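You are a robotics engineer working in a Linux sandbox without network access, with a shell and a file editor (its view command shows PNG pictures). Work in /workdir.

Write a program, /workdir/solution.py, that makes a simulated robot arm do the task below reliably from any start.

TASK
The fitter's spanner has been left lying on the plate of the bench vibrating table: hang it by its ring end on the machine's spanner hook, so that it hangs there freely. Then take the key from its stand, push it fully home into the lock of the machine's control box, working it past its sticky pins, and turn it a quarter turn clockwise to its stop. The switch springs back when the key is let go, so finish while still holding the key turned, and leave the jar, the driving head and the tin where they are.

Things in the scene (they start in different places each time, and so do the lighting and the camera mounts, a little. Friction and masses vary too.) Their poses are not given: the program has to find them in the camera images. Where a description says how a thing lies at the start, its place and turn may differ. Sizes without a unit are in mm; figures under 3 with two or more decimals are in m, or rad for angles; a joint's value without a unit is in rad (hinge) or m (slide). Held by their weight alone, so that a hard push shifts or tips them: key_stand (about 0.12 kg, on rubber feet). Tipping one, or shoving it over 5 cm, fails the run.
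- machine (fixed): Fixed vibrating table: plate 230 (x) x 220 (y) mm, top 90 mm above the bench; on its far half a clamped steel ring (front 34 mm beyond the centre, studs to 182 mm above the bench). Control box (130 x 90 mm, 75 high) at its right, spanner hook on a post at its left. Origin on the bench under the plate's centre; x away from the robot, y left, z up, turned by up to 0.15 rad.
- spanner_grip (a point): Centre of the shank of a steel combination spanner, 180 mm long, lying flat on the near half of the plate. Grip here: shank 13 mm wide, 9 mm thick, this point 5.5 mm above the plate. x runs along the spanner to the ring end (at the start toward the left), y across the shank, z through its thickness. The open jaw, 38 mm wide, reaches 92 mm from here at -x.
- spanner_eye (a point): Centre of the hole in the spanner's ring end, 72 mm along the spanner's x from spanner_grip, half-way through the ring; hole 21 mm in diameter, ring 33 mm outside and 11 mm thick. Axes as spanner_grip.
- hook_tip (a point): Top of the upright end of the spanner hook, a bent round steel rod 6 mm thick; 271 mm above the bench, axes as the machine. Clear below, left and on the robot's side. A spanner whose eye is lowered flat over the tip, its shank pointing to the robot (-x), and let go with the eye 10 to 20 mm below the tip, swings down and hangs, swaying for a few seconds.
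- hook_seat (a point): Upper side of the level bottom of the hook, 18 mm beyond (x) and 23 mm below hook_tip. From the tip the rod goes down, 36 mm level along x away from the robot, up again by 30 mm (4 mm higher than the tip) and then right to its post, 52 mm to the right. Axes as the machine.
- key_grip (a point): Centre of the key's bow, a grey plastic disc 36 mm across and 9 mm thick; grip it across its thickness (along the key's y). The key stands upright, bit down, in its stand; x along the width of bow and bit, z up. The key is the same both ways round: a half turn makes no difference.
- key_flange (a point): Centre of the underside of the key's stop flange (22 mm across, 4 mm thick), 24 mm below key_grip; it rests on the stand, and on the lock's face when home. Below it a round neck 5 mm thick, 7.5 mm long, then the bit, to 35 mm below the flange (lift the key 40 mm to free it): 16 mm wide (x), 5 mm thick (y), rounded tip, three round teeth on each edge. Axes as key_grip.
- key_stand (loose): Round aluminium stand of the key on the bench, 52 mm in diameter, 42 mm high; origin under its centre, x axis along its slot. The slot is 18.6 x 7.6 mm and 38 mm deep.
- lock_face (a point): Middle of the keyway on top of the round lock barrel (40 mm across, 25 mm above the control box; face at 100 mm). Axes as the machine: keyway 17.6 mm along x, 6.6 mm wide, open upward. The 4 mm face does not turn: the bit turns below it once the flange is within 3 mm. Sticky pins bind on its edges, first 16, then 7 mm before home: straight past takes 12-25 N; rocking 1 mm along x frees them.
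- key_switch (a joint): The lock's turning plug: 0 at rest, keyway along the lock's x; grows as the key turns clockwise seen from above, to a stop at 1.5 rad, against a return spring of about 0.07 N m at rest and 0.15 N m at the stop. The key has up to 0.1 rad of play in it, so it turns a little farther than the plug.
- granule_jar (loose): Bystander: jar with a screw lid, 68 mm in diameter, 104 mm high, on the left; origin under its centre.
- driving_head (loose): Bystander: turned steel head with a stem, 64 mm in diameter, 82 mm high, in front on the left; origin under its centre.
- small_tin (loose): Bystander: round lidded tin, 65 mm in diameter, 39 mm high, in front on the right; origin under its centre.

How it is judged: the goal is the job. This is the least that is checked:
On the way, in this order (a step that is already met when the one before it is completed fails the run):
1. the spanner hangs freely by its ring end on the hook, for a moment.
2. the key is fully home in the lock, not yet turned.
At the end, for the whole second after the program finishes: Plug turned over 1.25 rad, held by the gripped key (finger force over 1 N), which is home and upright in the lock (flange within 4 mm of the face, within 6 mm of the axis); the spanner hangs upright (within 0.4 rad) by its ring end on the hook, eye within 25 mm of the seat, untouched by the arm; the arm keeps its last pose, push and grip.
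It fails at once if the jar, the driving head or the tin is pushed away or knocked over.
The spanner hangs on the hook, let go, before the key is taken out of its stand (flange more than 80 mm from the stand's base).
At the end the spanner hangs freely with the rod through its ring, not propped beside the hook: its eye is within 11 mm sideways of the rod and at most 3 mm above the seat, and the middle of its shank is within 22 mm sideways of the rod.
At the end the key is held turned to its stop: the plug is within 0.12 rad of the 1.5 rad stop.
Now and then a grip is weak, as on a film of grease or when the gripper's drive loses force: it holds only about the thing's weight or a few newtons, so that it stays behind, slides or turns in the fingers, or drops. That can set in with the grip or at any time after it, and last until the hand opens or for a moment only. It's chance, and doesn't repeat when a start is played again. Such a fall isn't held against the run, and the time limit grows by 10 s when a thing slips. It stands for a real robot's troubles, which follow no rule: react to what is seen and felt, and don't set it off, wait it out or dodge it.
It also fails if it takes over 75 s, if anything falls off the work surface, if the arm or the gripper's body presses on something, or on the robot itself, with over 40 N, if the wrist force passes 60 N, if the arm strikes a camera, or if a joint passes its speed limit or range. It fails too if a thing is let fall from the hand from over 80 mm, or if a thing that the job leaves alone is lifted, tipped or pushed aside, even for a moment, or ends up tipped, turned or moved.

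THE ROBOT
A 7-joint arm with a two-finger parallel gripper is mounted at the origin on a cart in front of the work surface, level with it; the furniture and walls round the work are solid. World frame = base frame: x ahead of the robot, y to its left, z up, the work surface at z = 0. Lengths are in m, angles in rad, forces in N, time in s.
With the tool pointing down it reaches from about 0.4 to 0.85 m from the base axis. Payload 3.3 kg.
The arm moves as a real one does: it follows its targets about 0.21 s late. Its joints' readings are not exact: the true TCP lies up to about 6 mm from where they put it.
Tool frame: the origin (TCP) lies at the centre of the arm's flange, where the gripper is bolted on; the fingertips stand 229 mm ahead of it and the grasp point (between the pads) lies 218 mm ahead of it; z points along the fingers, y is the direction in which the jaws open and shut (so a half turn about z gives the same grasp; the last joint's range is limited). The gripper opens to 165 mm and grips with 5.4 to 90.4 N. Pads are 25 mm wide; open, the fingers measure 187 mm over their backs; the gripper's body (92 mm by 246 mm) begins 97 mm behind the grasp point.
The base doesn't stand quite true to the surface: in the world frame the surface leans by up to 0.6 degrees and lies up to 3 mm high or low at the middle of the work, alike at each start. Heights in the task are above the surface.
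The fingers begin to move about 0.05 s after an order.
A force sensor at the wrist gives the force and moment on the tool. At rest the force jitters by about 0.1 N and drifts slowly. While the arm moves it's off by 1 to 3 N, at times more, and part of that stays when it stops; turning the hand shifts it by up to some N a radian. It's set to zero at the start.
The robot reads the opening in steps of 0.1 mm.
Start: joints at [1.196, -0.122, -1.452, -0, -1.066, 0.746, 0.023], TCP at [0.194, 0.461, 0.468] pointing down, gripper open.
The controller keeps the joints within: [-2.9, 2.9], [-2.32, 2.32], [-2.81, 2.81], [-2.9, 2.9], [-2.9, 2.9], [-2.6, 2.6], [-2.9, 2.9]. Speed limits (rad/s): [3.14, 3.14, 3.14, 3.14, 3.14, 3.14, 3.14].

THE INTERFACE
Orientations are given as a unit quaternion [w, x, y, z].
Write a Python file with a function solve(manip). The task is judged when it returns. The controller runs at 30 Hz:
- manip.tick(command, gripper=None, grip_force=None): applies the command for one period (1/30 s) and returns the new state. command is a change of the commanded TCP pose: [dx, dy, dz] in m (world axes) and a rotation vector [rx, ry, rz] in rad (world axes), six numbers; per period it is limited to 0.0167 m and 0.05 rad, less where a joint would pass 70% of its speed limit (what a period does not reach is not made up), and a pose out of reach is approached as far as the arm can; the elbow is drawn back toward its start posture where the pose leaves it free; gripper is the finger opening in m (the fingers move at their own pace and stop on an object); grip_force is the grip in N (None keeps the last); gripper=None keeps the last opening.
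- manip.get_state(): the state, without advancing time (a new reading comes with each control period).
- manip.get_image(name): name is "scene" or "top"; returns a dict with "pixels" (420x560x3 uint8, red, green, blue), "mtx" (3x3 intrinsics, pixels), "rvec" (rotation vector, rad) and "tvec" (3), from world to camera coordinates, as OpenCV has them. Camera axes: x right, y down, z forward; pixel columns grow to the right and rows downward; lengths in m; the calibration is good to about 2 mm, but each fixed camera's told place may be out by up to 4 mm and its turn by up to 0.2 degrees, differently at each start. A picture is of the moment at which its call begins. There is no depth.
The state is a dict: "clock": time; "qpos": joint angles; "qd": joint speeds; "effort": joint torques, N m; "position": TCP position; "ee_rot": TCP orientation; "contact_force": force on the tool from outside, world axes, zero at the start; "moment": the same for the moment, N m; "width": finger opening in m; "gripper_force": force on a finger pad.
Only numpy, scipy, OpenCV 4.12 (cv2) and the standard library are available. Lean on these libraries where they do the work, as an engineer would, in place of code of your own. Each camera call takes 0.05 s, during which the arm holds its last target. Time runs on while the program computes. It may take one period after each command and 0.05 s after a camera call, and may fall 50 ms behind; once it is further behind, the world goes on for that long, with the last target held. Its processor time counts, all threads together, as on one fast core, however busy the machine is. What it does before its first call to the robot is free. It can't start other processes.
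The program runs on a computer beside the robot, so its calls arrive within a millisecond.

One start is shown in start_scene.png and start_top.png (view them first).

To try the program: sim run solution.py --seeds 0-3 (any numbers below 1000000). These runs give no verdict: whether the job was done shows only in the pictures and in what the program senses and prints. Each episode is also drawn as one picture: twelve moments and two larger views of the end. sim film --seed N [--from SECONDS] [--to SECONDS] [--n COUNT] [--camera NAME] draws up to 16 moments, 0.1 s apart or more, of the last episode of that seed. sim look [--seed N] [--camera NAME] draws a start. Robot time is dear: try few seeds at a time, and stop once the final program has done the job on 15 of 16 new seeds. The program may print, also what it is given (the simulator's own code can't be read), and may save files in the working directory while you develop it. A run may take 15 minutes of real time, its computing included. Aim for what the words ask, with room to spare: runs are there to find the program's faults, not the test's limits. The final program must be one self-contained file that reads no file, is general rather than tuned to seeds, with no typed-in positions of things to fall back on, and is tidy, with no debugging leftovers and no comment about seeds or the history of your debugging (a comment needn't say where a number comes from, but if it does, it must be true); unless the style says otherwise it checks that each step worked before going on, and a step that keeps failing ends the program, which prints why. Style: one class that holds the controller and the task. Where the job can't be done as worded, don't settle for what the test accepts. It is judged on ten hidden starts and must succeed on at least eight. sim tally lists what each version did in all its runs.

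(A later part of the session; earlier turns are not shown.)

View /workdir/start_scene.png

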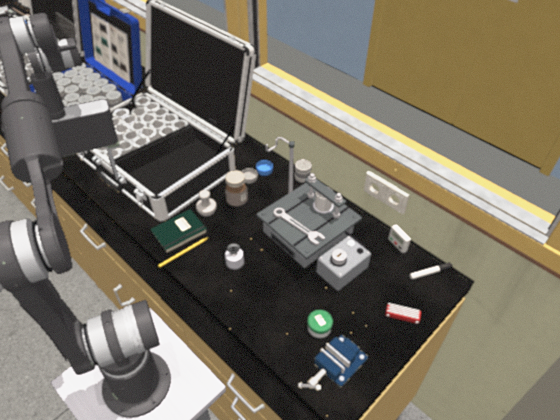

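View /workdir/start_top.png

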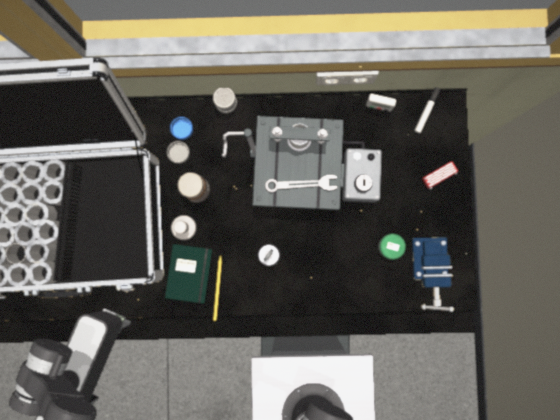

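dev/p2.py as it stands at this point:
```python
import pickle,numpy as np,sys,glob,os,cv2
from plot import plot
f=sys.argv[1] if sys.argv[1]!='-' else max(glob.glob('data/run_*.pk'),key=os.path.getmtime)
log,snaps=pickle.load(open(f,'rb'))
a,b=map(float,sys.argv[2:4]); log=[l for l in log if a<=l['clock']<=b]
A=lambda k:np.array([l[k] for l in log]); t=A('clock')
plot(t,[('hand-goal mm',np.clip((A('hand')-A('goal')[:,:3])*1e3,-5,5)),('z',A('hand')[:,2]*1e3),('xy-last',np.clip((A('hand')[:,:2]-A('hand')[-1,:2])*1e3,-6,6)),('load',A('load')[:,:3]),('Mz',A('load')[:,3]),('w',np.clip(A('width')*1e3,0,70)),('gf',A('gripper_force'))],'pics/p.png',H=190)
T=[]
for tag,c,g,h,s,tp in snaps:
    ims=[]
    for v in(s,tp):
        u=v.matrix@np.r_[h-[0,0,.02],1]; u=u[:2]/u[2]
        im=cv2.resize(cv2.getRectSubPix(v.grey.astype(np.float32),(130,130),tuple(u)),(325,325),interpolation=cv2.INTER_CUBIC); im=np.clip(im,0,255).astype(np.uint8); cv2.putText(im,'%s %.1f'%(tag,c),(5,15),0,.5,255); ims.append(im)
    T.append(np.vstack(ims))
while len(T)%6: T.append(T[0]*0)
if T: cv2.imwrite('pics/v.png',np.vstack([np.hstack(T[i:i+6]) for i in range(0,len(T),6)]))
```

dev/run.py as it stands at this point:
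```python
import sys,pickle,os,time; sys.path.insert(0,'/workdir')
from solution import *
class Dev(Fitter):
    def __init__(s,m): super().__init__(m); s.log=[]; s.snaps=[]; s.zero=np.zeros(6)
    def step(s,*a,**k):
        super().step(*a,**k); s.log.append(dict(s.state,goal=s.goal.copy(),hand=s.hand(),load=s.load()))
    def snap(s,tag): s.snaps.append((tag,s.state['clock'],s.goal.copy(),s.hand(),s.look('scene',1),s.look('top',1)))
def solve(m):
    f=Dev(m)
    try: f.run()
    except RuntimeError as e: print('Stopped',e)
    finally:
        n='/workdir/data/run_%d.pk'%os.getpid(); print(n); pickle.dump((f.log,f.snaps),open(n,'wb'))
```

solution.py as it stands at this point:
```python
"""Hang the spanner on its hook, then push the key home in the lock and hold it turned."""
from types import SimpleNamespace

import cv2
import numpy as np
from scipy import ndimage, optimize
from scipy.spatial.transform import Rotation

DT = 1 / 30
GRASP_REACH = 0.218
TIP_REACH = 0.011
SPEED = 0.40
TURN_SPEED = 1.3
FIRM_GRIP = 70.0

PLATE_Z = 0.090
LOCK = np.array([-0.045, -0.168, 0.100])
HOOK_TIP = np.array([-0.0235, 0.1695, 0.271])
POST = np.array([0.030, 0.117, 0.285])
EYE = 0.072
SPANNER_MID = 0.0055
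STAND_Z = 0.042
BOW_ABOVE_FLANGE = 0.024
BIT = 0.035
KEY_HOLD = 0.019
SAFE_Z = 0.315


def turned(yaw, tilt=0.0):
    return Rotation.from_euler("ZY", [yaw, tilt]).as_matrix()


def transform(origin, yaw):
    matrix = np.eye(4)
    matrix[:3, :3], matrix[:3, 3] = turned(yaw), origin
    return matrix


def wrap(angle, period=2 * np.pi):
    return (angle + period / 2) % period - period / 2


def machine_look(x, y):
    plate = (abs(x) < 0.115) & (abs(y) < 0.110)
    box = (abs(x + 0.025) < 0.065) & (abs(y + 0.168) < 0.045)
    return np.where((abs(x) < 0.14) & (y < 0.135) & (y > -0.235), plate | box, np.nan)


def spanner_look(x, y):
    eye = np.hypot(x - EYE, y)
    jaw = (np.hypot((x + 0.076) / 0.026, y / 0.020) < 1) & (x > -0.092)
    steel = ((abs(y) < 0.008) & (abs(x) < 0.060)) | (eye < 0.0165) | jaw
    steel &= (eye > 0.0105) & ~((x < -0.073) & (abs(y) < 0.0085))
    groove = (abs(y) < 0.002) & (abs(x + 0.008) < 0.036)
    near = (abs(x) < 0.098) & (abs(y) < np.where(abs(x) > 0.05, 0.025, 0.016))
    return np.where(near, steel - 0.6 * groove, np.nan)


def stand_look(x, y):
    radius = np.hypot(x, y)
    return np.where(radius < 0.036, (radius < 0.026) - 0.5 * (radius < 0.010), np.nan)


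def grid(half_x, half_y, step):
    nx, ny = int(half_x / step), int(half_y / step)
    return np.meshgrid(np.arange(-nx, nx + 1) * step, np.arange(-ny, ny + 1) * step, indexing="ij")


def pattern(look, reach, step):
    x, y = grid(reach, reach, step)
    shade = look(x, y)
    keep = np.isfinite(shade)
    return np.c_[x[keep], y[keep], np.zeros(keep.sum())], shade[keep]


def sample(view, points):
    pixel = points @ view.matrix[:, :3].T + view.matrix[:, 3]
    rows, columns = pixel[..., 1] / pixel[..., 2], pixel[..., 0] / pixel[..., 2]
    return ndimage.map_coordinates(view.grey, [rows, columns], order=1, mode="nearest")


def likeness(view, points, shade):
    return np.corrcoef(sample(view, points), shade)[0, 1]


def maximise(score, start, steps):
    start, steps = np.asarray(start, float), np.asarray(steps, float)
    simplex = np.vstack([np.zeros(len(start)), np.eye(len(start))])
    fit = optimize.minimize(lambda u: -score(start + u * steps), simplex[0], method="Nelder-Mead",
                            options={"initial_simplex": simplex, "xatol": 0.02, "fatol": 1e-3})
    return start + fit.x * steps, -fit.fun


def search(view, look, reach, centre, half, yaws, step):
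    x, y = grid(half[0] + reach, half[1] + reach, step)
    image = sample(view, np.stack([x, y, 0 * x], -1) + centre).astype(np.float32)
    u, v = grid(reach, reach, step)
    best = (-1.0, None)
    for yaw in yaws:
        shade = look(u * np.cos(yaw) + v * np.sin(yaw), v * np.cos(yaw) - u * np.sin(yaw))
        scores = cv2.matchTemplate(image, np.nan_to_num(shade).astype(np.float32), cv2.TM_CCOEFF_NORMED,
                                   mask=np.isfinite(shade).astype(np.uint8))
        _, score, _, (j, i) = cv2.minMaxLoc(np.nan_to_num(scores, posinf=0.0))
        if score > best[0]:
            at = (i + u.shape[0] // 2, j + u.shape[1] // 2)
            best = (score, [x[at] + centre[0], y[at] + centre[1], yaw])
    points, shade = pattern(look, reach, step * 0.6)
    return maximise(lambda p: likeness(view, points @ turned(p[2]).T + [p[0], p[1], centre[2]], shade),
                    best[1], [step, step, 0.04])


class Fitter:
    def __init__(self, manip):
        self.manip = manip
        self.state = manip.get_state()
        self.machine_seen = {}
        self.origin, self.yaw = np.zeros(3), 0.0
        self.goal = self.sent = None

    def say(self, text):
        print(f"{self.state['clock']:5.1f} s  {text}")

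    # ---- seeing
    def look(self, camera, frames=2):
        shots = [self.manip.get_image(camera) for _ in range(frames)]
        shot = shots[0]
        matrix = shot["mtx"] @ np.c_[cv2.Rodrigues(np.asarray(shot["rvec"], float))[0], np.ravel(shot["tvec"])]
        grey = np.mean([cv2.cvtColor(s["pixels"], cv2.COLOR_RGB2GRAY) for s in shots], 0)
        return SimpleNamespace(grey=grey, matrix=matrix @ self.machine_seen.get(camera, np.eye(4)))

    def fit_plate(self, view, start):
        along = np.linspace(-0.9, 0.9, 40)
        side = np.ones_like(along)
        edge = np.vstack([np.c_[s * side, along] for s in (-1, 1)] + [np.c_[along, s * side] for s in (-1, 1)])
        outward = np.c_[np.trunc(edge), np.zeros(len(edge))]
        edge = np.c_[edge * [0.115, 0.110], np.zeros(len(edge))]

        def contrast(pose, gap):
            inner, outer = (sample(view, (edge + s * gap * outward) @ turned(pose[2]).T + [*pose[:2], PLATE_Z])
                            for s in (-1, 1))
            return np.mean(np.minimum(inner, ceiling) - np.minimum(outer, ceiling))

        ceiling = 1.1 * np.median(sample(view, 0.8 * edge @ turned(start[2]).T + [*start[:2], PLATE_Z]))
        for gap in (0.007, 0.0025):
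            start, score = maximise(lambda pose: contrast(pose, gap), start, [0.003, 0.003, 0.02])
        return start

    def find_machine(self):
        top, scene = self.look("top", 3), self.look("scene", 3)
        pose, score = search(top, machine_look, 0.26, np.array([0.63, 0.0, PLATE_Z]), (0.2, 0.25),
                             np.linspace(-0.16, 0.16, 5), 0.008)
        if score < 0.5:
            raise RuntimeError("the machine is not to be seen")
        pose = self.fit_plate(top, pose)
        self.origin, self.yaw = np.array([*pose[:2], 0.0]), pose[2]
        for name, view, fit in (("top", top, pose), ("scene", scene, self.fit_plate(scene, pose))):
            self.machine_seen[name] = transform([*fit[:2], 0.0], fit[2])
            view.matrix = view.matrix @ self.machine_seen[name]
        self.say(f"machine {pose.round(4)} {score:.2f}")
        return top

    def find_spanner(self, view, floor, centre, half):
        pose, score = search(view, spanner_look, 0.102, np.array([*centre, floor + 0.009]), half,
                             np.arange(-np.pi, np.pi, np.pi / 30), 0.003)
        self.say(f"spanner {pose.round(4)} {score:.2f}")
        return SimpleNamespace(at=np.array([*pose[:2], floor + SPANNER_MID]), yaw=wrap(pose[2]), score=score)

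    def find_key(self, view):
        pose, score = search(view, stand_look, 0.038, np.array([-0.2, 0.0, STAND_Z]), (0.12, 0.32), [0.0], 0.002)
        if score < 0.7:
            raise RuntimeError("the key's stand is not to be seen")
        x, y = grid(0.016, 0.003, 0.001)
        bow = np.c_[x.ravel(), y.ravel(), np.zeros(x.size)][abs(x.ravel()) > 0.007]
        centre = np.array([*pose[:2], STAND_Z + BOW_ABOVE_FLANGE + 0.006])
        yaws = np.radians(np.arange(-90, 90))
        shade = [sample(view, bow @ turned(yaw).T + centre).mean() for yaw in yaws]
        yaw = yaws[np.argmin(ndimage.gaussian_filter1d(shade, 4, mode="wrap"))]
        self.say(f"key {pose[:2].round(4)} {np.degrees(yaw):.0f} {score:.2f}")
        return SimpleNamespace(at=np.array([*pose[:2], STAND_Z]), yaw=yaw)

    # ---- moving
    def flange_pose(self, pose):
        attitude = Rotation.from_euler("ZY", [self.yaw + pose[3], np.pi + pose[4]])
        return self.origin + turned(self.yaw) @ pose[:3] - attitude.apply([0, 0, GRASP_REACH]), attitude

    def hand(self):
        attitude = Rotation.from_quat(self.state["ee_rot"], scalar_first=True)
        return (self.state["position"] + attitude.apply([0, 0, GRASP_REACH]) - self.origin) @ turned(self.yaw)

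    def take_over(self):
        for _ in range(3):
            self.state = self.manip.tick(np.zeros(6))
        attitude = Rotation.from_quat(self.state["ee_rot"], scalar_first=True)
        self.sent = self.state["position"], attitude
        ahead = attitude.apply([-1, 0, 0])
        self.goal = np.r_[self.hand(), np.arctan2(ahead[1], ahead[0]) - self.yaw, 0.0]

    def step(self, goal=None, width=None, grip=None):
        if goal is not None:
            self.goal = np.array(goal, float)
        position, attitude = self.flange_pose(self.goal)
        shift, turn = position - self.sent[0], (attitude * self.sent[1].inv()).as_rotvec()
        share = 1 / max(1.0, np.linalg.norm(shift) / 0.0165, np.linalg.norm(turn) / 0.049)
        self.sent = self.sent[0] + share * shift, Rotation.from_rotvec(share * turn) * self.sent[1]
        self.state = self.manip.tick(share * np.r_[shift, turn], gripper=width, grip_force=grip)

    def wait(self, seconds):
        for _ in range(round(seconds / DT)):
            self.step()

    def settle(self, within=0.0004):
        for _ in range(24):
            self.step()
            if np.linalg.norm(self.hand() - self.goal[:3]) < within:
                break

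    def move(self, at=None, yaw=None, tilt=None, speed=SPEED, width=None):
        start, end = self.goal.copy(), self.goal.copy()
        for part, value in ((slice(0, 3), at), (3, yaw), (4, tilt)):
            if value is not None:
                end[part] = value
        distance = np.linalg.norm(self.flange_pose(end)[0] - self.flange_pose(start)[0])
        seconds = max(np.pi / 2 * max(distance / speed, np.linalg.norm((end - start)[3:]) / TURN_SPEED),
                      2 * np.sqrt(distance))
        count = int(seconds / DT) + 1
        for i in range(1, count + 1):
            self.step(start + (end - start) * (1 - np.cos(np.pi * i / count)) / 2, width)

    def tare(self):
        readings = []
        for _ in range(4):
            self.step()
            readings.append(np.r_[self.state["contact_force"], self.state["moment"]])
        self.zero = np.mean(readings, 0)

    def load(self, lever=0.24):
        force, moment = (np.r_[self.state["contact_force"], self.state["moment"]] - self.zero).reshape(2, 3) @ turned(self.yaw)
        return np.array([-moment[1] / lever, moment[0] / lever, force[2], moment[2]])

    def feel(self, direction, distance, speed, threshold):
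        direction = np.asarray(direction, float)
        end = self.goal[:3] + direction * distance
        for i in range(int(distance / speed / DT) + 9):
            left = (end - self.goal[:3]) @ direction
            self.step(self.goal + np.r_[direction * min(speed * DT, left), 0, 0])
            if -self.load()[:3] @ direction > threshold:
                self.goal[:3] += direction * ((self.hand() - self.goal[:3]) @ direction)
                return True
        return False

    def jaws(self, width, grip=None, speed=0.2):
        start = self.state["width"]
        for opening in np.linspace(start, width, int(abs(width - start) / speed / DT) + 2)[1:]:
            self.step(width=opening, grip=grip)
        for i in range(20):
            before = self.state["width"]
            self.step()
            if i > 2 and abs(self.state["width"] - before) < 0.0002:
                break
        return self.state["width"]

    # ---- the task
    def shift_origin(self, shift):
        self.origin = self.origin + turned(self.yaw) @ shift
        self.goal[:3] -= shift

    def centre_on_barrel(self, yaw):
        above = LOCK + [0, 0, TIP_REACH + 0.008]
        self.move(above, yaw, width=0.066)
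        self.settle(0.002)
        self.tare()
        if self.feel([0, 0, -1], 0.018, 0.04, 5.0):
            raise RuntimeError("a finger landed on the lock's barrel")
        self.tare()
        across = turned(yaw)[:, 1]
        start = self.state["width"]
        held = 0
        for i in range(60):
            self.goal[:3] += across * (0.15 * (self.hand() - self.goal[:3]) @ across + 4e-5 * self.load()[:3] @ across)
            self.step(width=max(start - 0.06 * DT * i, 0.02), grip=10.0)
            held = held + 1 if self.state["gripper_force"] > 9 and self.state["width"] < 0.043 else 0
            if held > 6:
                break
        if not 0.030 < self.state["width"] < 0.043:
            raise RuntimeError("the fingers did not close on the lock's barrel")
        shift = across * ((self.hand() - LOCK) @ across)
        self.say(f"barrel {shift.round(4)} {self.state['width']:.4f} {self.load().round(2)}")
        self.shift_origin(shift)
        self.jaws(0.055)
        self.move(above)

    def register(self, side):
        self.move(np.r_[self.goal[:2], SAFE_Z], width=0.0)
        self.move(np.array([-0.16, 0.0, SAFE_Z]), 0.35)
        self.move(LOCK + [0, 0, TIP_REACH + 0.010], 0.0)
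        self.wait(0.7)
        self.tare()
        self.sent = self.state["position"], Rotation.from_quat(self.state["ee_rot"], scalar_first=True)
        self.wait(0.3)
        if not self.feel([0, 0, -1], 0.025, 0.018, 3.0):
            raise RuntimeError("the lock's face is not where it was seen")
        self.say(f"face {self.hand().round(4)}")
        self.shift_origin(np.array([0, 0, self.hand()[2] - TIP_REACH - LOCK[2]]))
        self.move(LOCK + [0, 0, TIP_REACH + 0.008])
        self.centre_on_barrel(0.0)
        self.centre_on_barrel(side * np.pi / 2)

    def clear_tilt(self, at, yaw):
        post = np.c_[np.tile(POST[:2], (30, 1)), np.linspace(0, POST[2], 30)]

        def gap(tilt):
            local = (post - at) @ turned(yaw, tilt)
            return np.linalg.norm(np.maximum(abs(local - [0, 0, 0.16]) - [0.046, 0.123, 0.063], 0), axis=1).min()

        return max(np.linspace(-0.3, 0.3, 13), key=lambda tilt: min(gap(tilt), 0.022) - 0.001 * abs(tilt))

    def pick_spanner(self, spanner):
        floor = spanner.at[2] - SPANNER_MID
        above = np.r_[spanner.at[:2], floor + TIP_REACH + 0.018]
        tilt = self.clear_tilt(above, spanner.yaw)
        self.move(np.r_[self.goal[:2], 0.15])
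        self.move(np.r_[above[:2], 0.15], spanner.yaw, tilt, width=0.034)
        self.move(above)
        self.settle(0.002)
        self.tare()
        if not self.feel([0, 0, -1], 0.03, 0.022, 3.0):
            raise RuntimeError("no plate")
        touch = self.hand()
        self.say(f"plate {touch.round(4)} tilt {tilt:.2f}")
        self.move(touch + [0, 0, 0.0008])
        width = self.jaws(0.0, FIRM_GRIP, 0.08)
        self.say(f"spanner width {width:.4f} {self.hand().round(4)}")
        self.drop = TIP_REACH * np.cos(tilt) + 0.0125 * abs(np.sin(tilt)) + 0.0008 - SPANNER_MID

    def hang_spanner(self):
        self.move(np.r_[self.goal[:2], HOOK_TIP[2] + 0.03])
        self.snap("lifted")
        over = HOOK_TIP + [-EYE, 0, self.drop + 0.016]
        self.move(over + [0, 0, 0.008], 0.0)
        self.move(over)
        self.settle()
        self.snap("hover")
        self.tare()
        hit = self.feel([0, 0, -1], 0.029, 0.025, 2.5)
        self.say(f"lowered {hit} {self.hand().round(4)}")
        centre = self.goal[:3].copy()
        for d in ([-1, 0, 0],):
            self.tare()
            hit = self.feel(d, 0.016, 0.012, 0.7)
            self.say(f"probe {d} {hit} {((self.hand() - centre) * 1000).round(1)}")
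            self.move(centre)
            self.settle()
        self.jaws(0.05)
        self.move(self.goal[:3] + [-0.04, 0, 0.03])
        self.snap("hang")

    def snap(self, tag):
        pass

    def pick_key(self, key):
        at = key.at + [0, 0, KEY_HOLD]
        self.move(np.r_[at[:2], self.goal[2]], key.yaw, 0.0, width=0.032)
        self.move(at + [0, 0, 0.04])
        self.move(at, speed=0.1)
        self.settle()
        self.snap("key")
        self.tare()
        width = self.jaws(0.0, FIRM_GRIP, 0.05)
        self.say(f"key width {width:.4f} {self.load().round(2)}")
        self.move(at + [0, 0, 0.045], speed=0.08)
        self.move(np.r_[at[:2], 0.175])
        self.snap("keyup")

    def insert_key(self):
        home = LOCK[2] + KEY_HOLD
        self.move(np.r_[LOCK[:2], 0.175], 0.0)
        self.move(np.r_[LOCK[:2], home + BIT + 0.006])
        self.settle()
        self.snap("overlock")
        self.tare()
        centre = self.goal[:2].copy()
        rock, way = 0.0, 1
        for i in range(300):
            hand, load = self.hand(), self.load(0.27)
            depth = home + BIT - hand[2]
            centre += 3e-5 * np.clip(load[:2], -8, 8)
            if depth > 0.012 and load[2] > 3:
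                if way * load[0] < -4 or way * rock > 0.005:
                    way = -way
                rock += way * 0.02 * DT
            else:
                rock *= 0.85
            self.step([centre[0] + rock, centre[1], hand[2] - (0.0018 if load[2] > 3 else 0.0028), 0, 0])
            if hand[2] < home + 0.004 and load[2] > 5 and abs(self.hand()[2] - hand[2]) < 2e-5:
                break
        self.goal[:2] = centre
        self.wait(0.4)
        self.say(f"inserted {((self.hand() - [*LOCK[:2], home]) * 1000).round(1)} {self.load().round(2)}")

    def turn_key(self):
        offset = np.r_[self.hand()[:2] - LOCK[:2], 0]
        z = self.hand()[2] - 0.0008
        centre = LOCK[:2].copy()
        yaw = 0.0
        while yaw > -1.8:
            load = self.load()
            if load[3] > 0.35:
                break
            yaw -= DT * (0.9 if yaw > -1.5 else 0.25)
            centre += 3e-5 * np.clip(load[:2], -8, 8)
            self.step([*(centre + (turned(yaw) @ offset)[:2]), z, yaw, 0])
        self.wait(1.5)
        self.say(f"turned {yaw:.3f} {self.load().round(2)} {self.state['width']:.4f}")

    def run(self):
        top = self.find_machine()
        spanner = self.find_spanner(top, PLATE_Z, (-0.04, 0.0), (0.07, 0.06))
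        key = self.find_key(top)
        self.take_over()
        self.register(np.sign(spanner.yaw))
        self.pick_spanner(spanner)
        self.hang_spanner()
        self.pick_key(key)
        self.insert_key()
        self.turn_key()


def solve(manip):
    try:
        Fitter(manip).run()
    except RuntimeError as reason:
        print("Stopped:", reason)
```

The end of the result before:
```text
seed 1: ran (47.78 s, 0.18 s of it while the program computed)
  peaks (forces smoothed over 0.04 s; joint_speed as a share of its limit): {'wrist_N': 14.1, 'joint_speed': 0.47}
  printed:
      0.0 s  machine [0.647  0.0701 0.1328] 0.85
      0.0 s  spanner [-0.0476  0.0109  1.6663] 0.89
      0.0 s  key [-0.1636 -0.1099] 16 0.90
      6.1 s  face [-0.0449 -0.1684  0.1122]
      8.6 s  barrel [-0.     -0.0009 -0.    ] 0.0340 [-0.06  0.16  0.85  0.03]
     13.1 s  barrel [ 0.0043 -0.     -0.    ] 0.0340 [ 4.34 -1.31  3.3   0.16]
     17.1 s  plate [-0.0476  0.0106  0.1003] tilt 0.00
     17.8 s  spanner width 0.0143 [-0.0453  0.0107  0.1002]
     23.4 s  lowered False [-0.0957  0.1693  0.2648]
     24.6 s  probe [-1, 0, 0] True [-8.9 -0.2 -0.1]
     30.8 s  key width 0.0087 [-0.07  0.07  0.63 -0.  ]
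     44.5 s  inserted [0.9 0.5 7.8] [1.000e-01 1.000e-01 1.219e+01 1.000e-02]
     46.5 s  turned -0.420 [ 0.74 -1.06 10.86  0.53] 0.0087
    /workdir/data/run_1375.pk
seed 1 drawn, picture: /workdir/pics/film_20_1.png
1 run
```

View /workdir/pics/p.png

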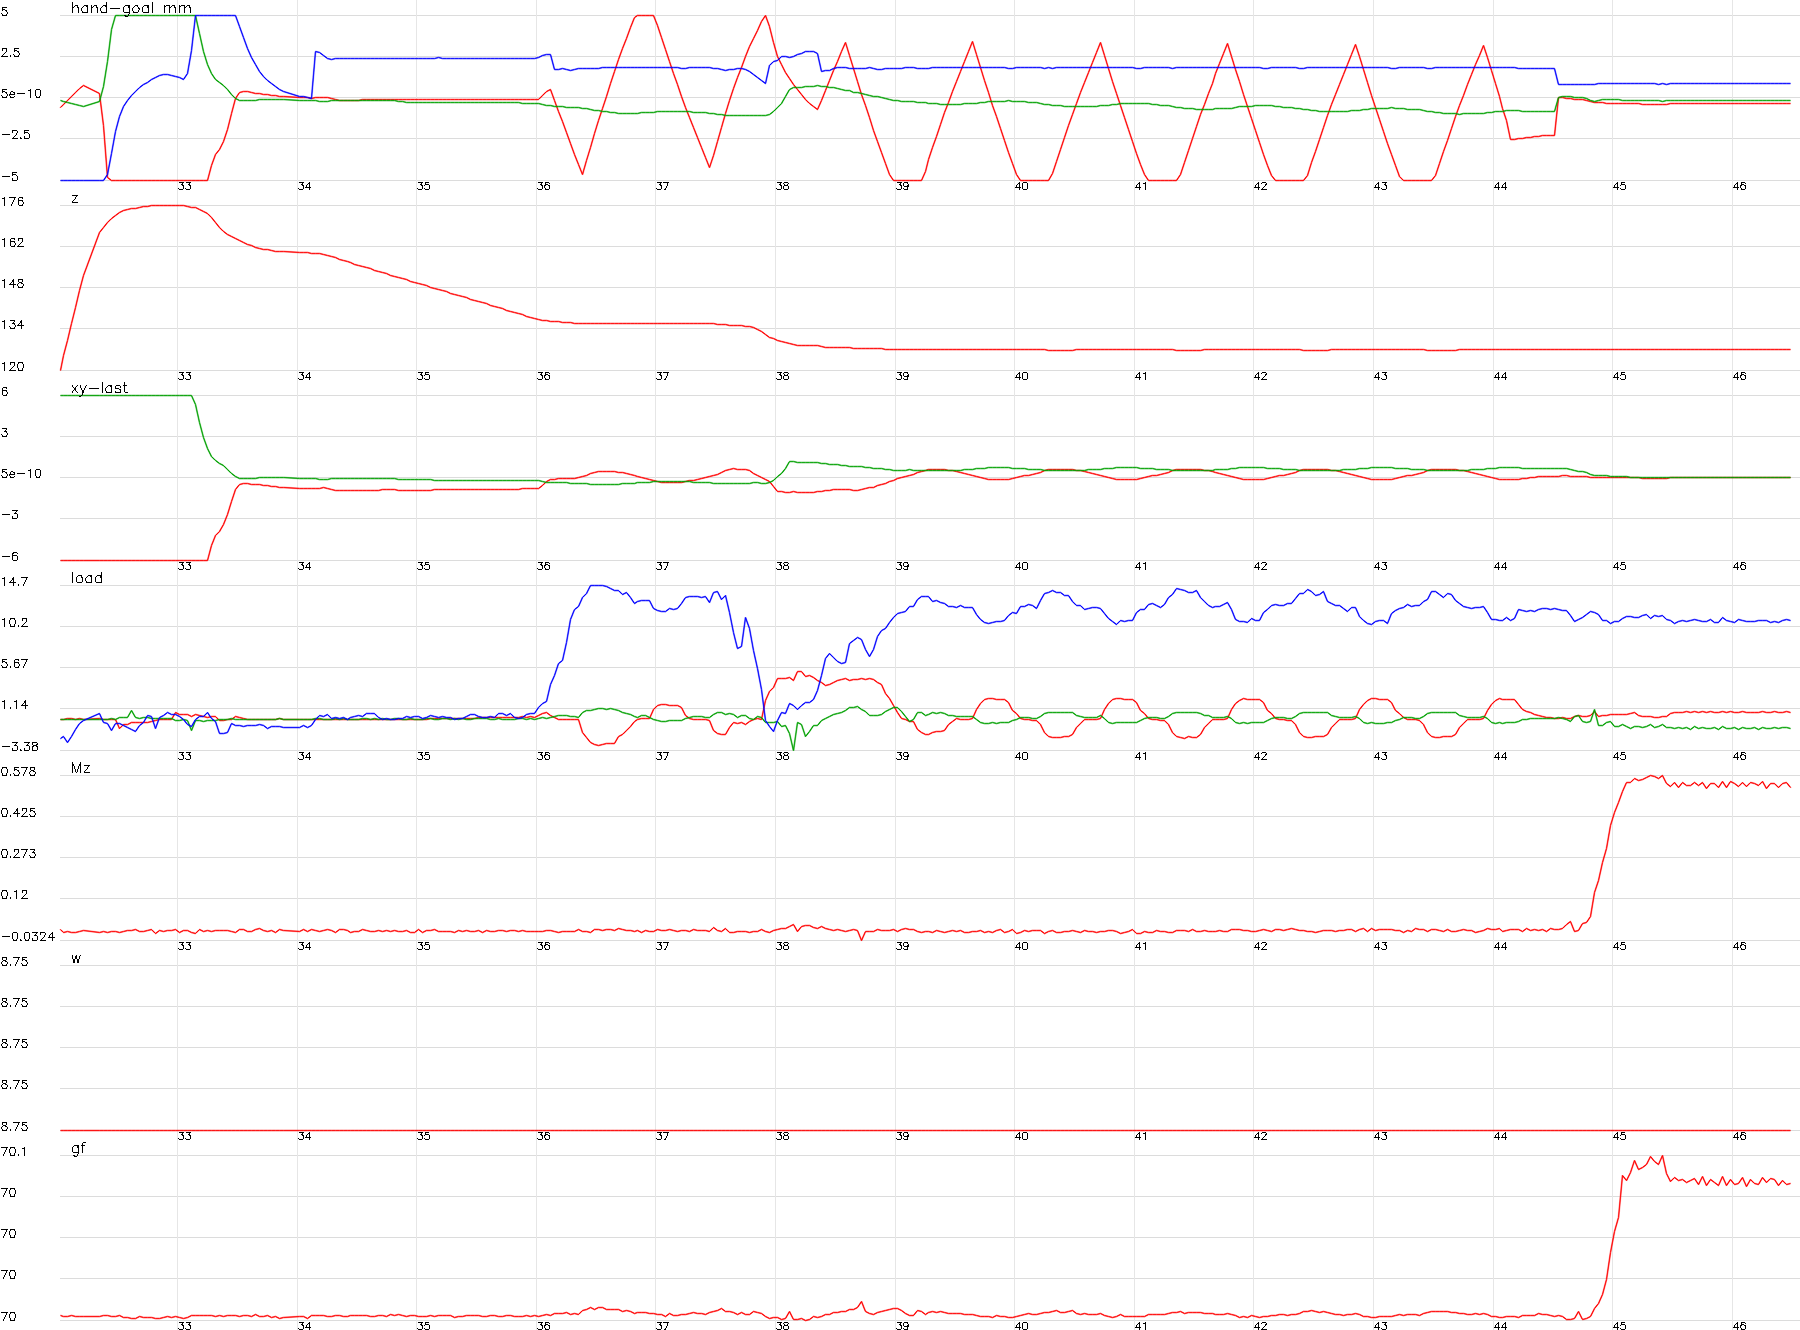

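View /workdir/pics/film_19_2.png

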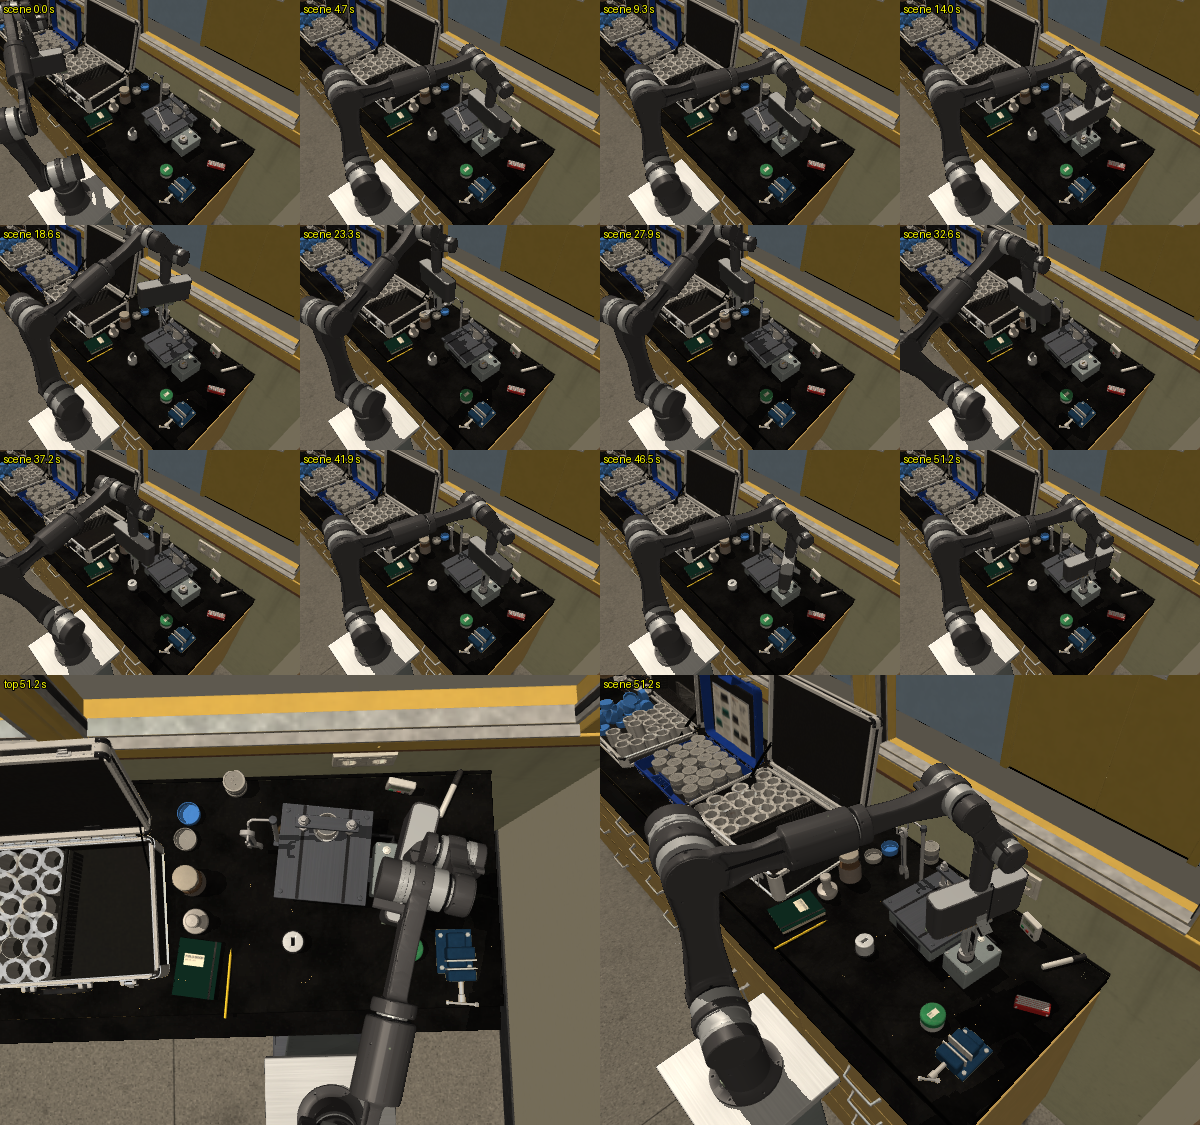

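```bash
cd /workdir; cp solution.py dev/v1.py; python3 - <<'E'
s=open('solution.py').read()
head=s[:s.index("class Fitter:")]
head=head.replace("SAFE_Z = 0.315\n","SAFE_Z = 0.315\nKEY_CARRY_Z = 0.195\nDOWN = np.array([0.0, 0.0, -1.0])\nHOOK_SEAT = HOOK_TIP + [0.018, 0.0, -0.023]\n")
see=s[s.index("    def fit_plate"):s.index("    # ---- moving")]
see=see.replace('''        self.say(f"machine''','''        self.empty_scene = scene.grey
        self.say(f"machine''')
body='''class Fitter:
    def __init__(self, manip):
        self.manip = manip
        self.state = manip.get_state()
        self.machine_seen = {}
        self.empty_scene = None
        self.origin, self.yaw = np.zeros(3), 0.0
        self.goal = self.sent = self.parking = None
        self.zero = np.zeros(6)
        self.carrying = False

    def say(self, text):
        print(f"{self.state['clock']:5.1f} s  {text}")

    def snap(self, tag):
        pass

    # ---- seeing
    def look(self, camera, frames=2):
        shots = [self.manip.get_image(camera) for _ in range(frames)]
        shot = shots[0]
        matrix = shot["mtx"] @ np.c_[cv2.Rodrigues(np.asarray(shot["rvec"], float))[0], np.ravel(shot["tvec"])]
        grey = np.mean([cv2.cvtColor(s["pixels"], cv2.COLOR_RGB2GRAY) for s in shots], 0)
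        return SimpleNamespace(grey=grey, matrix=matrix @ self.machine_seen.get(camera, np.eye(4)))

    def look_for_change(self):
        view = self.look("scene", 1)
        view.grey = np.minimum(abs(view.grey - self.empty_scene), 60)
        return view

'''+see+'''    def spanner_in_hand(self, centre):
        view = self.look_for_change()
        points, shade = pattern(spanner_look, 0.1, 0.002)
        points, shade = points[points[:, 0] < -0.03], shade[points[:, 0] < -0.03]

        def score(pose):
            return likeness(view, (points + [pose[0], 0, 0]) @ turned(0.0, pose[1]).T + centre, shade)

        start = max(((slide, pitch) for slide in np.arange(-0.03, 0.031, 0.005) for pitch in np.arange(-1.3, 1.31, 0.065)), key=score)
        (slide, pitch), fit = maximise(score, start, [0.003, 0.04])
        self.say(f"in hand {slide:.4f} {pitch:.3f} {fit:.2f}")
        return slide, pitch, fit

    def spanner_hangs(self):
        points, shade = pattern(spanner_look, 0.1, 0.002)
        points, shade = points[points[:, 0] < 0.04] - [EYE + 0.007, 0, 0], shade[points[:, 0] < 0.04]
        calm = unseen = 0
        for _ in range(40):
            view = self.look_for_change()

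            def score(pose):
                attitude = Rotation.from_euler("YXZ", [pose[0] - np.pi / 2, 0, pose[1]]).as_matrix()
                return likeness(view, points @ attitude.T + HOOK_SEAT + [pose[2], 0, 0], shade)

            start = max(((sway, 0.0, along) for sway in np.arange(-1.2, 1.21, 0.05) for along in (-0.01, 0.0)), key=score)
            pose, fit = maximise(score, start, [0.03, 0.03, 0.004])
            self.say(f"hangs {pose.round(3)} {fit:.2f}")
            calm = calm + 1 if fit > 0.4 and abs(pose[0]) < 0.35 else 0
            unseen = unseen + 1 if fit <= 0.4 else 0
            if calm >= 3 or unseen >= 6:
                break
            self.wait(0.1)
        return calm >= 3

    # ---- moving
'''+s[s.index("    def flange_pose"):s.index("    def take_over")]+'''    def resync(self):
        self.sent = self.state["position"], Rotation.from_quat(self.state["ee_rot"], scalar_first=True)

    def hand_yaw(self):
        ahead = Rotation.from_quat(self.state["ee_rot"], scalar_first=True).apply([-1, 0, 0])
        return wrap(np.arctan2(ahead[1], ahead[0]) - self.yaw)

'''+s[s.index("    def step("):s.index("    def settle")]+'''    def dropped(self):
        return self.carrying and self.state["width"] < 0.004

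    def settle(self, within=0.0005):
        for _ in range(24):
            self.step()
            if np.linalg.norm(self.hand() - self.goal[:3]) < within or self.dropped():
                break

    def move(self, at=None, yaw=None, tilt=None, speed=SPEED, width=None):
        start, end = self.goal.copy(), self.goal.copy()
        for part, value in ((slice(0, 3), at), (3, yaw), (4, tilt)):
            if value is not None:
                end[part] = value
        distance = np.linalg.norm(self.flange_pose(end)[0] - self.flange_pose(start)[0])
        seconds = max(np.pi / 2 * max(distance / speed, np.linalg.norm((end - start)[3:]) / TURN_SPEED),
                      2 * np.sqrt(distance))
        count = int(seconds / DT) + 1
        limit = np.linalg.norm(self.state["contact_force"]) + 18
        for i in range(1, count + 1):
            if self.dropped():
                return
            self.step(start + (end - start) * (1 - np.cos(np.pi * i / count)) / 2, width)
            if np.linalg.norm(self.state["contact_force"]) > limit:
                self.step(np.r_[self.hand(), self.goal[3:]])
                raise RuntimeError("the hand ran into something")

    def move_up(self, height):
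        if self.goal[2] < height:
            self.move(np.r_[self.goal[:2], height])

'''+s[s.index("    def tare"):s.index("    # ---- the task")]+'''    def let_go(self, width):
        self.carrying = False
        self.jaws(width)

    def take_hold(self, thickness, speed):
        width = self.jaws(0.0, FIRM_GRIP, speed)
        self.say(f"hold {width:.4f} {self.state['gripper_force']:.1f}")
        self.carrying = abs(width - thickness) < 0.004 and self.state["gripper_force"] > FIRM_GRIP / 2
        return self.carrying

    def look_from_above(self):
        self.let_go(0.034)
        self.move_up(SAFE_Z)
        self.move(self.parking, 0.0, 0.0)
        self.settle(0.01)
        return self.look("top")

    # ---- the task
'''+s[s.index("    def shift_origin"):s.index("    def register")]+'''    def register(self, side):
        self.resync()
        self.goal = np.r_[self.hand(), self.hand_yaw(), 0.0]
        self.parking = np.r_[self.goal[:2], SAFE_Z]
        self.move(self.parking, width=0.0)
        self.move(np.array([-0.16, 0.0, SAFE_Z]), 0.35)
        self.move(LOCK + [0, 0, TIP_REACH + 0.010], 0.0)
        self.wait(0.8)
        self.resync()
        self.wait(0.2)
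        self.tare()
        if not self.feel(DOWN, 0.025, 0.018, 3.0):
            raise RuntimeError("the lock's face is not where it was seen")
        self.shift_origin(np.array([0, 0, self.hand()[2] - TIP_REACH - LOCK[2]]))
        self.move(LOCK + [0, 0, TIP_REACH + 0.008])
        self.centre_on_barrel(0.0)
        self.centre_on_barrel(side * np.pi / 2)
        self.move_up(0.15)

'''+s[s.index("    def clear_tilt"):s.index("    def pick_spanner")]+'''    def pick_spanner(self, spanner):
        above = spanner.at + [0, 0, TIP_REACH - SPANNER_MID + 0.016]
        yaw = np.clip(spanner.yaw, -2.6, 2.6)
        tilt = self.clear_tilt(above, yaw)
        self.move(np.r_[above[:2], self.goal[2]], yaw, tilt, width=0.034)
        self.move(above)
        self.settle(0.002)
        self.tare()
        self.feel(DOWN, 0.024, 0.022, 3.0)
        self.say(f"plate {self.hand().round(4)} tilt {tilt:.2f}")
        self.move(np.r_[above[:2], self.hand()[2] + 0.0008])
        for _ in range(2):
            if self.take_hold(0.014, 0.08):
                return TIP_REACH * np.cos(tilt) + 0.0125 * abs(np.sin(tilt)) + 0.0008 - SPANNER_MID
            self.let_go(0.034)
        return None

    def thread_spanner(self, below):
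        self.move_up(HOOK_TIP[2] + 0.032)
        self.move(HOOK_TIP + [-EYE - 0.03, 0, 0.032], 0.0)
        self.settle(0.002)
        self.snap("hover")
        if self.dropped():
            return False
        slide, pitch, fit = self.spanner_in_hand(self.hand() + below * DOWN)
        if abs(slide) < 0.004 and abs(pitch) < 0.07 or fit < 0.3:
            slide = pitch = 0.0
        if abs(self.goal[4] - pitch) > 0.6:
            return False
        self.move(HOOK_TIP + [-EYE - slide, 0, below + 0.014], tilt=self.goal[4] - pitch)
        self.settle(0.001)
        self.tare()
        if self.feel(DOWN, 0.029, 0.03, 2.5):
            self.say(f"hit {self.hand().round(4)}")
            return False
        centre = self.goal[:3].copy()
        self.tare()
        threaded = self.feel([-1, 0, 0], 0.017, 0.018, 0.7)
        self.say(f"threaded {threaded} {((self.hand() - centre) * 1000).round(1)}")
        self.move(centre)
        self.settle(0.002)
        return threaded

    def lay_spanner_down(self):
        self.move_up(SAFE_Z)
        self.move(np.array([-0.055, 0.0, SAFE_Z]), np.pi / 2, 0.0)
        self.move(np.array([-0.055, 0.0, PLATE_Z + 0.12]))
        self.step(grip=6.0)
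        self.tare()
        self.feel(DOWN, 0.12, 0.04, 9.0)

    def hang_spanner(self, spanner):
        for _ in range(4):
            below = self.pick_spanner(spanner)
            if below is not None:
                threaded = self.thread_spanner(below)
                if not threaded and not self.dropped():
                    self.say("the spanner missed the hook: laying it down to grip it afresh")
                    self.lay_spanner_down()
                elif self.goal[1] > POST[1]:
                    self.let_go(0.05)
                    self.move(self.goal[:3] + [-0.06, 0, 0.03])
                    hangs = self.spanner_hangs()
                    self.snap("hang")
                    if hangs:
                        return
            self.say("looking for the spanner again")
            view = self.look_from_above()
            self.snap("again")
            spanner = max(self.find_spanner(view, PLATE_Z, (-0.03, 0.0), (0.1, 0.12)),
                          self.find_spanner(view, 0.0, (-0.09, 0.03), (0.22, 0.3)), key=lambda s: s.score)
            if spanner.score < 0.6:
                raise RuntimeError("the spanner is not to be seen")
        raise RuntimeError("the spanner would not hang on the hook")

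    def pick_key(self, key):
        at = key.at + [0, 0, KEY_HOLD]
        self.move(np.r_[at[:2], self.goal[2]], key.yaw, 0.0, width=0.032)
        for _ in range(4):
            self.move(at + [0, 0, 0.04])
            self.move(at, speed=0.1)
            self.settle(0.001)
            if self.take_hold(0.009, 0.06):
                self.move(at + [0, 0, 0.045], speed=0.08)
                self.move_up(KEY_CARRY_Z)
                self.snap("keyup")
                if not self.dropped():
                    return
            self.say("the key stayed behind")
            self.let_go(0.032)
        raise RuntimeError("the key would not come out of its stand")

    def twist(self, angle):
        start = self.goal.copy()
        for yaw in np.linspace(0, -angle, 12):
            self.step(start + [0, 0, 0, yaw, 0])
        self.wait(0.2)
        torque = self.load()[3]
        self.move(yaw=start[3])
        return torque

    def enter_keyway(self):
        touch = LOCK[2] + KEY_HOLD + BIT
        self.move(np.r_[LOCK[:2], KEY_CARRY_Z], 0.0)
        self.settle(0.002)
        self.snap("overlock")
        for offset in ((0, 0), (0, 1.2), (0, -1.2), (5, 0), (-5, 0), (10, 0), (-10, 0), (0, 2.4), (0, -2.4)):
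            if self.dropped():
                return False
            self.move(np.r_[LOCK[:2] + np.array(offset) / 1000, self.goal[2]])
            self.settle()
            self.tare()
            if not self.feel(DOWN, self.goal[2] - touch + 0.010, 0.03, 3.0) or self.twist(0.3) > 0.06:
                return not self.dropped()
            self.say(f"on the face {self.hand().round(4)}")
            self.move(self.goal[:3] + [0, 0, 0.005])
        raise RuntimeError("the key would not enter the keyway")

    def work_key_home(self):
        home = LOCK[2] + KEY_HOLD
        centre, lowest = self.goal[:2].copy(), self.hand()[2]
        rock, way, lead, stuck = 0.0, -1, 0.002, 0.0
        while stuck < 5 and not self.dropped():
            hand, load = self.hand(), self.load(0.27)
            stuck += DT
            if hand[2] < lowest - 0.001:
                lowest, stuck = hand[2], 0.0
            if hand[2] < home + 0.004:
                if stuck > 0.4 and load[2] > 5:
                    break
                rock *= 0.8
            elif load[2] > 2.5:
                if way * load[0] < -5 or way * rock > 0.016:
                    way = -way
                rock += way * 0.05 * DT
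            else:
                rock *= 0.9
            push = 7 + 5 * max(stuck - 1.5, 0)
            lead = np.clip(lead + 2e-5 * (push - load[2]), 0.0003, 0.003 + 0.001 * stuck)
            centre += [0.03 * (hand[0] - centre[0]), 3e-5 * np.clip(load[1], -8, 8)]
            self.step([centre[0] + rock, centre[1], hand[2] - lead, 0, 0])
        self.move(self.hand() + 0.001 * DOWN)
        self.wait(0.2)
        self.say(f"inserted {((self.hand() - [*LOCK[:2], home]) * 1000).round(1)} {self.load().round(2)}")

    def turn_key(self):
        offset = np.r_[self.hand()[:2] - LOCK[:2], 0]
        centre, yaw = LOCK[:2].copy(), 0.0
        while yaw > -1.9 and self.load()[3] < 0.35 and self.state["width"] < 0.0105:
            yaw -= DT * (0.9 if yaw > -1.5 else 0.25)
            centre += 3e-5 * np.clip(self.load()[:2], -8, 8)
            self.step([*(centre + (turned(yaw) @ offset)[:2]), self.goal[2], yaw, 0])
        self.wait(0.6)
        self.say(f"turned {self.hand_yaw():.3f} {self.load().round(2)} {self.state['width']:.4f} {self.state['gripper_force']:.1f}")
        return (self.hand_yaw() < -1.45 and self.load()[3] > 0.25 and 0.007 < self.state["width"] < 0.0105
                and self.state["gripper_force"] > FIRM_GRIP / 2)

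    def regrip_key(self):
        self.move(yaw=0.0)
        self.move(self.hand() + [0, 0, 0.001])
        self.let_go(0.017)
        self.move(np.r_[LOCK[:2], self.goal[2] + 0.003])
        self.settle(0.001)
        self.tare()
        self.feel(DOWN, self.goal[2] - LOCK[2] - TIP_REACH, 0.018, 2.5)
        self.move(np.r_[LOCK[:2], self.hand()[2] + KEY_HOLD - TIP_REACH - 0.004])
        self.settle(0.001)
        self.take_hold(0.009, 0.06)

    def switch_on(self, key):
        self.pick_key(key)
        if not self.enter_keyway():
            self.look_from_above()
            self.snap("keylost")
            raise RuntimeError("the key fell")
        for _ in range(4):
            self.work_key_home()
            if self.turn_key():
                return
            self.say("the key did not turn to its stop: gripping it afresh")
            self.regrip_key()
        raise RuntimeError("the key would not turn to its stop")

    def run(self):
        top = self.find_machine()
        spanner = self.find_spanner(top, PLATE_Z, (-0.04, 0.0), (0.07, 0.06))
        key = self.find_key(top)
        self.register(np.sign(spanner.yaw))
        self.hang_spanner(spanner)
        self.switch_on(key)
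        self.say("done")


'''+s[s.index("def solve("):]
open('solution.py','w').write(head+body)
E
sed -i 's/pickle.dump((f.log,f.snaps)/pickle.dump((f.log,f.snaps,f.empty_scene)/' dev/run.py; sed -i 's/^log,snaps=pickle.load(open(f,.rb.))/log,snaps=pickle.load(open(f,"rb"))[:2]/' dev/p2.py
sim run dev/run.py --seeds 1; python3 dev/p2.py - 32 99
```

View /workdir/pics/p.png

```text
seed 1: ran (46.24 s, 0.19 s of it while the program computed)
  peaks (forces smoothed over 0.04 s; joint_speed as a share of its limit): {'wrist_N': 16.75, 'joint_speed': 0.47}
  printed:
      0.0 s  machine [0.647  0.0701 0.1328] 0.85
      0.0 s  spanner [-0.0476  0.0109  1.6663] 0.89
      0.0 s  key [-0.1636 -0.1099] 16 0.90
      8.5 s  barrel [-0.     -0.0009 -0.    ] 0.0340 [-0.03  0.24  0.89  0.01]
     13.0 s  barrel [ 0.0043 -0.     -0.    ] 0.0340 [ 4.36 -1.31  3.05  0.16]
     16.9 s  plate [-0.0476  0.0105  0.1004] tilt 0.00
     17.5 s  hold 0.0143 70.2
     20.6 s  in hand 0.0001 -0.032 0.53
     24.1 s  threaded True [-8.9 -0.2 -0.1]
     25.5 s  hangs [ 0.811 -0.012 -0.006] 0.59
     25.7 s  hangs [-0.484  0.036 -0.007] 0.42
     25.8 s  hangs [-1.036 -0.035  0.025] 0.56
     26.0 s  hangs [-0.402 -0.005  0.001] 0.41
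     26.1 s  hangs [ 0.54  -0.037 -0.025] 0.62
     26.3 s  hangs [ 0.768  0.015 -0.013] 0.61
     26.4 s  hangs [-0.311  0.015 -0.018] 0.41
     26.6 s  hangs [ 0.479 -0.029 -0.02 ] 0.17
     26.7 s  hangs [-0.41   0.001  0.   ] 0.43
     26.9 s  hangs [ 1.271  0.461 -0.005] 0.61
     27.0 s  hangs [ 0.388  0.007 -0.03 ] 0.55
     27.2 s  hangs [-0.166 -0.065  0.002] 0.35
     27.3 s  hangs [-0.477  0.044  0.   ] 0.41
     27.5 s  hangs [-0.176  0.062  0.001] 0.46
     27.6 s  hangs [ 0.109 -0.005 -0.014] 0.46
     27.8 s  hangs [ 0.232  0.056 -0.014] 0.52
     31.5 s  hold 0.0087 70.0
     41.8 s  inserted [1.9 0.1 0.6] [-1.66  0.68  9.04 -0.  ]
     44.9 s  turned -1.700 [-0.11 -0.23  7.11  0.73] 0.0087 70.1
     44.9 s  done
    /workdir/data/run_1424.pk
seed 1 drawn, picture: /workdir/pics/film_21_1.png
1 run
```

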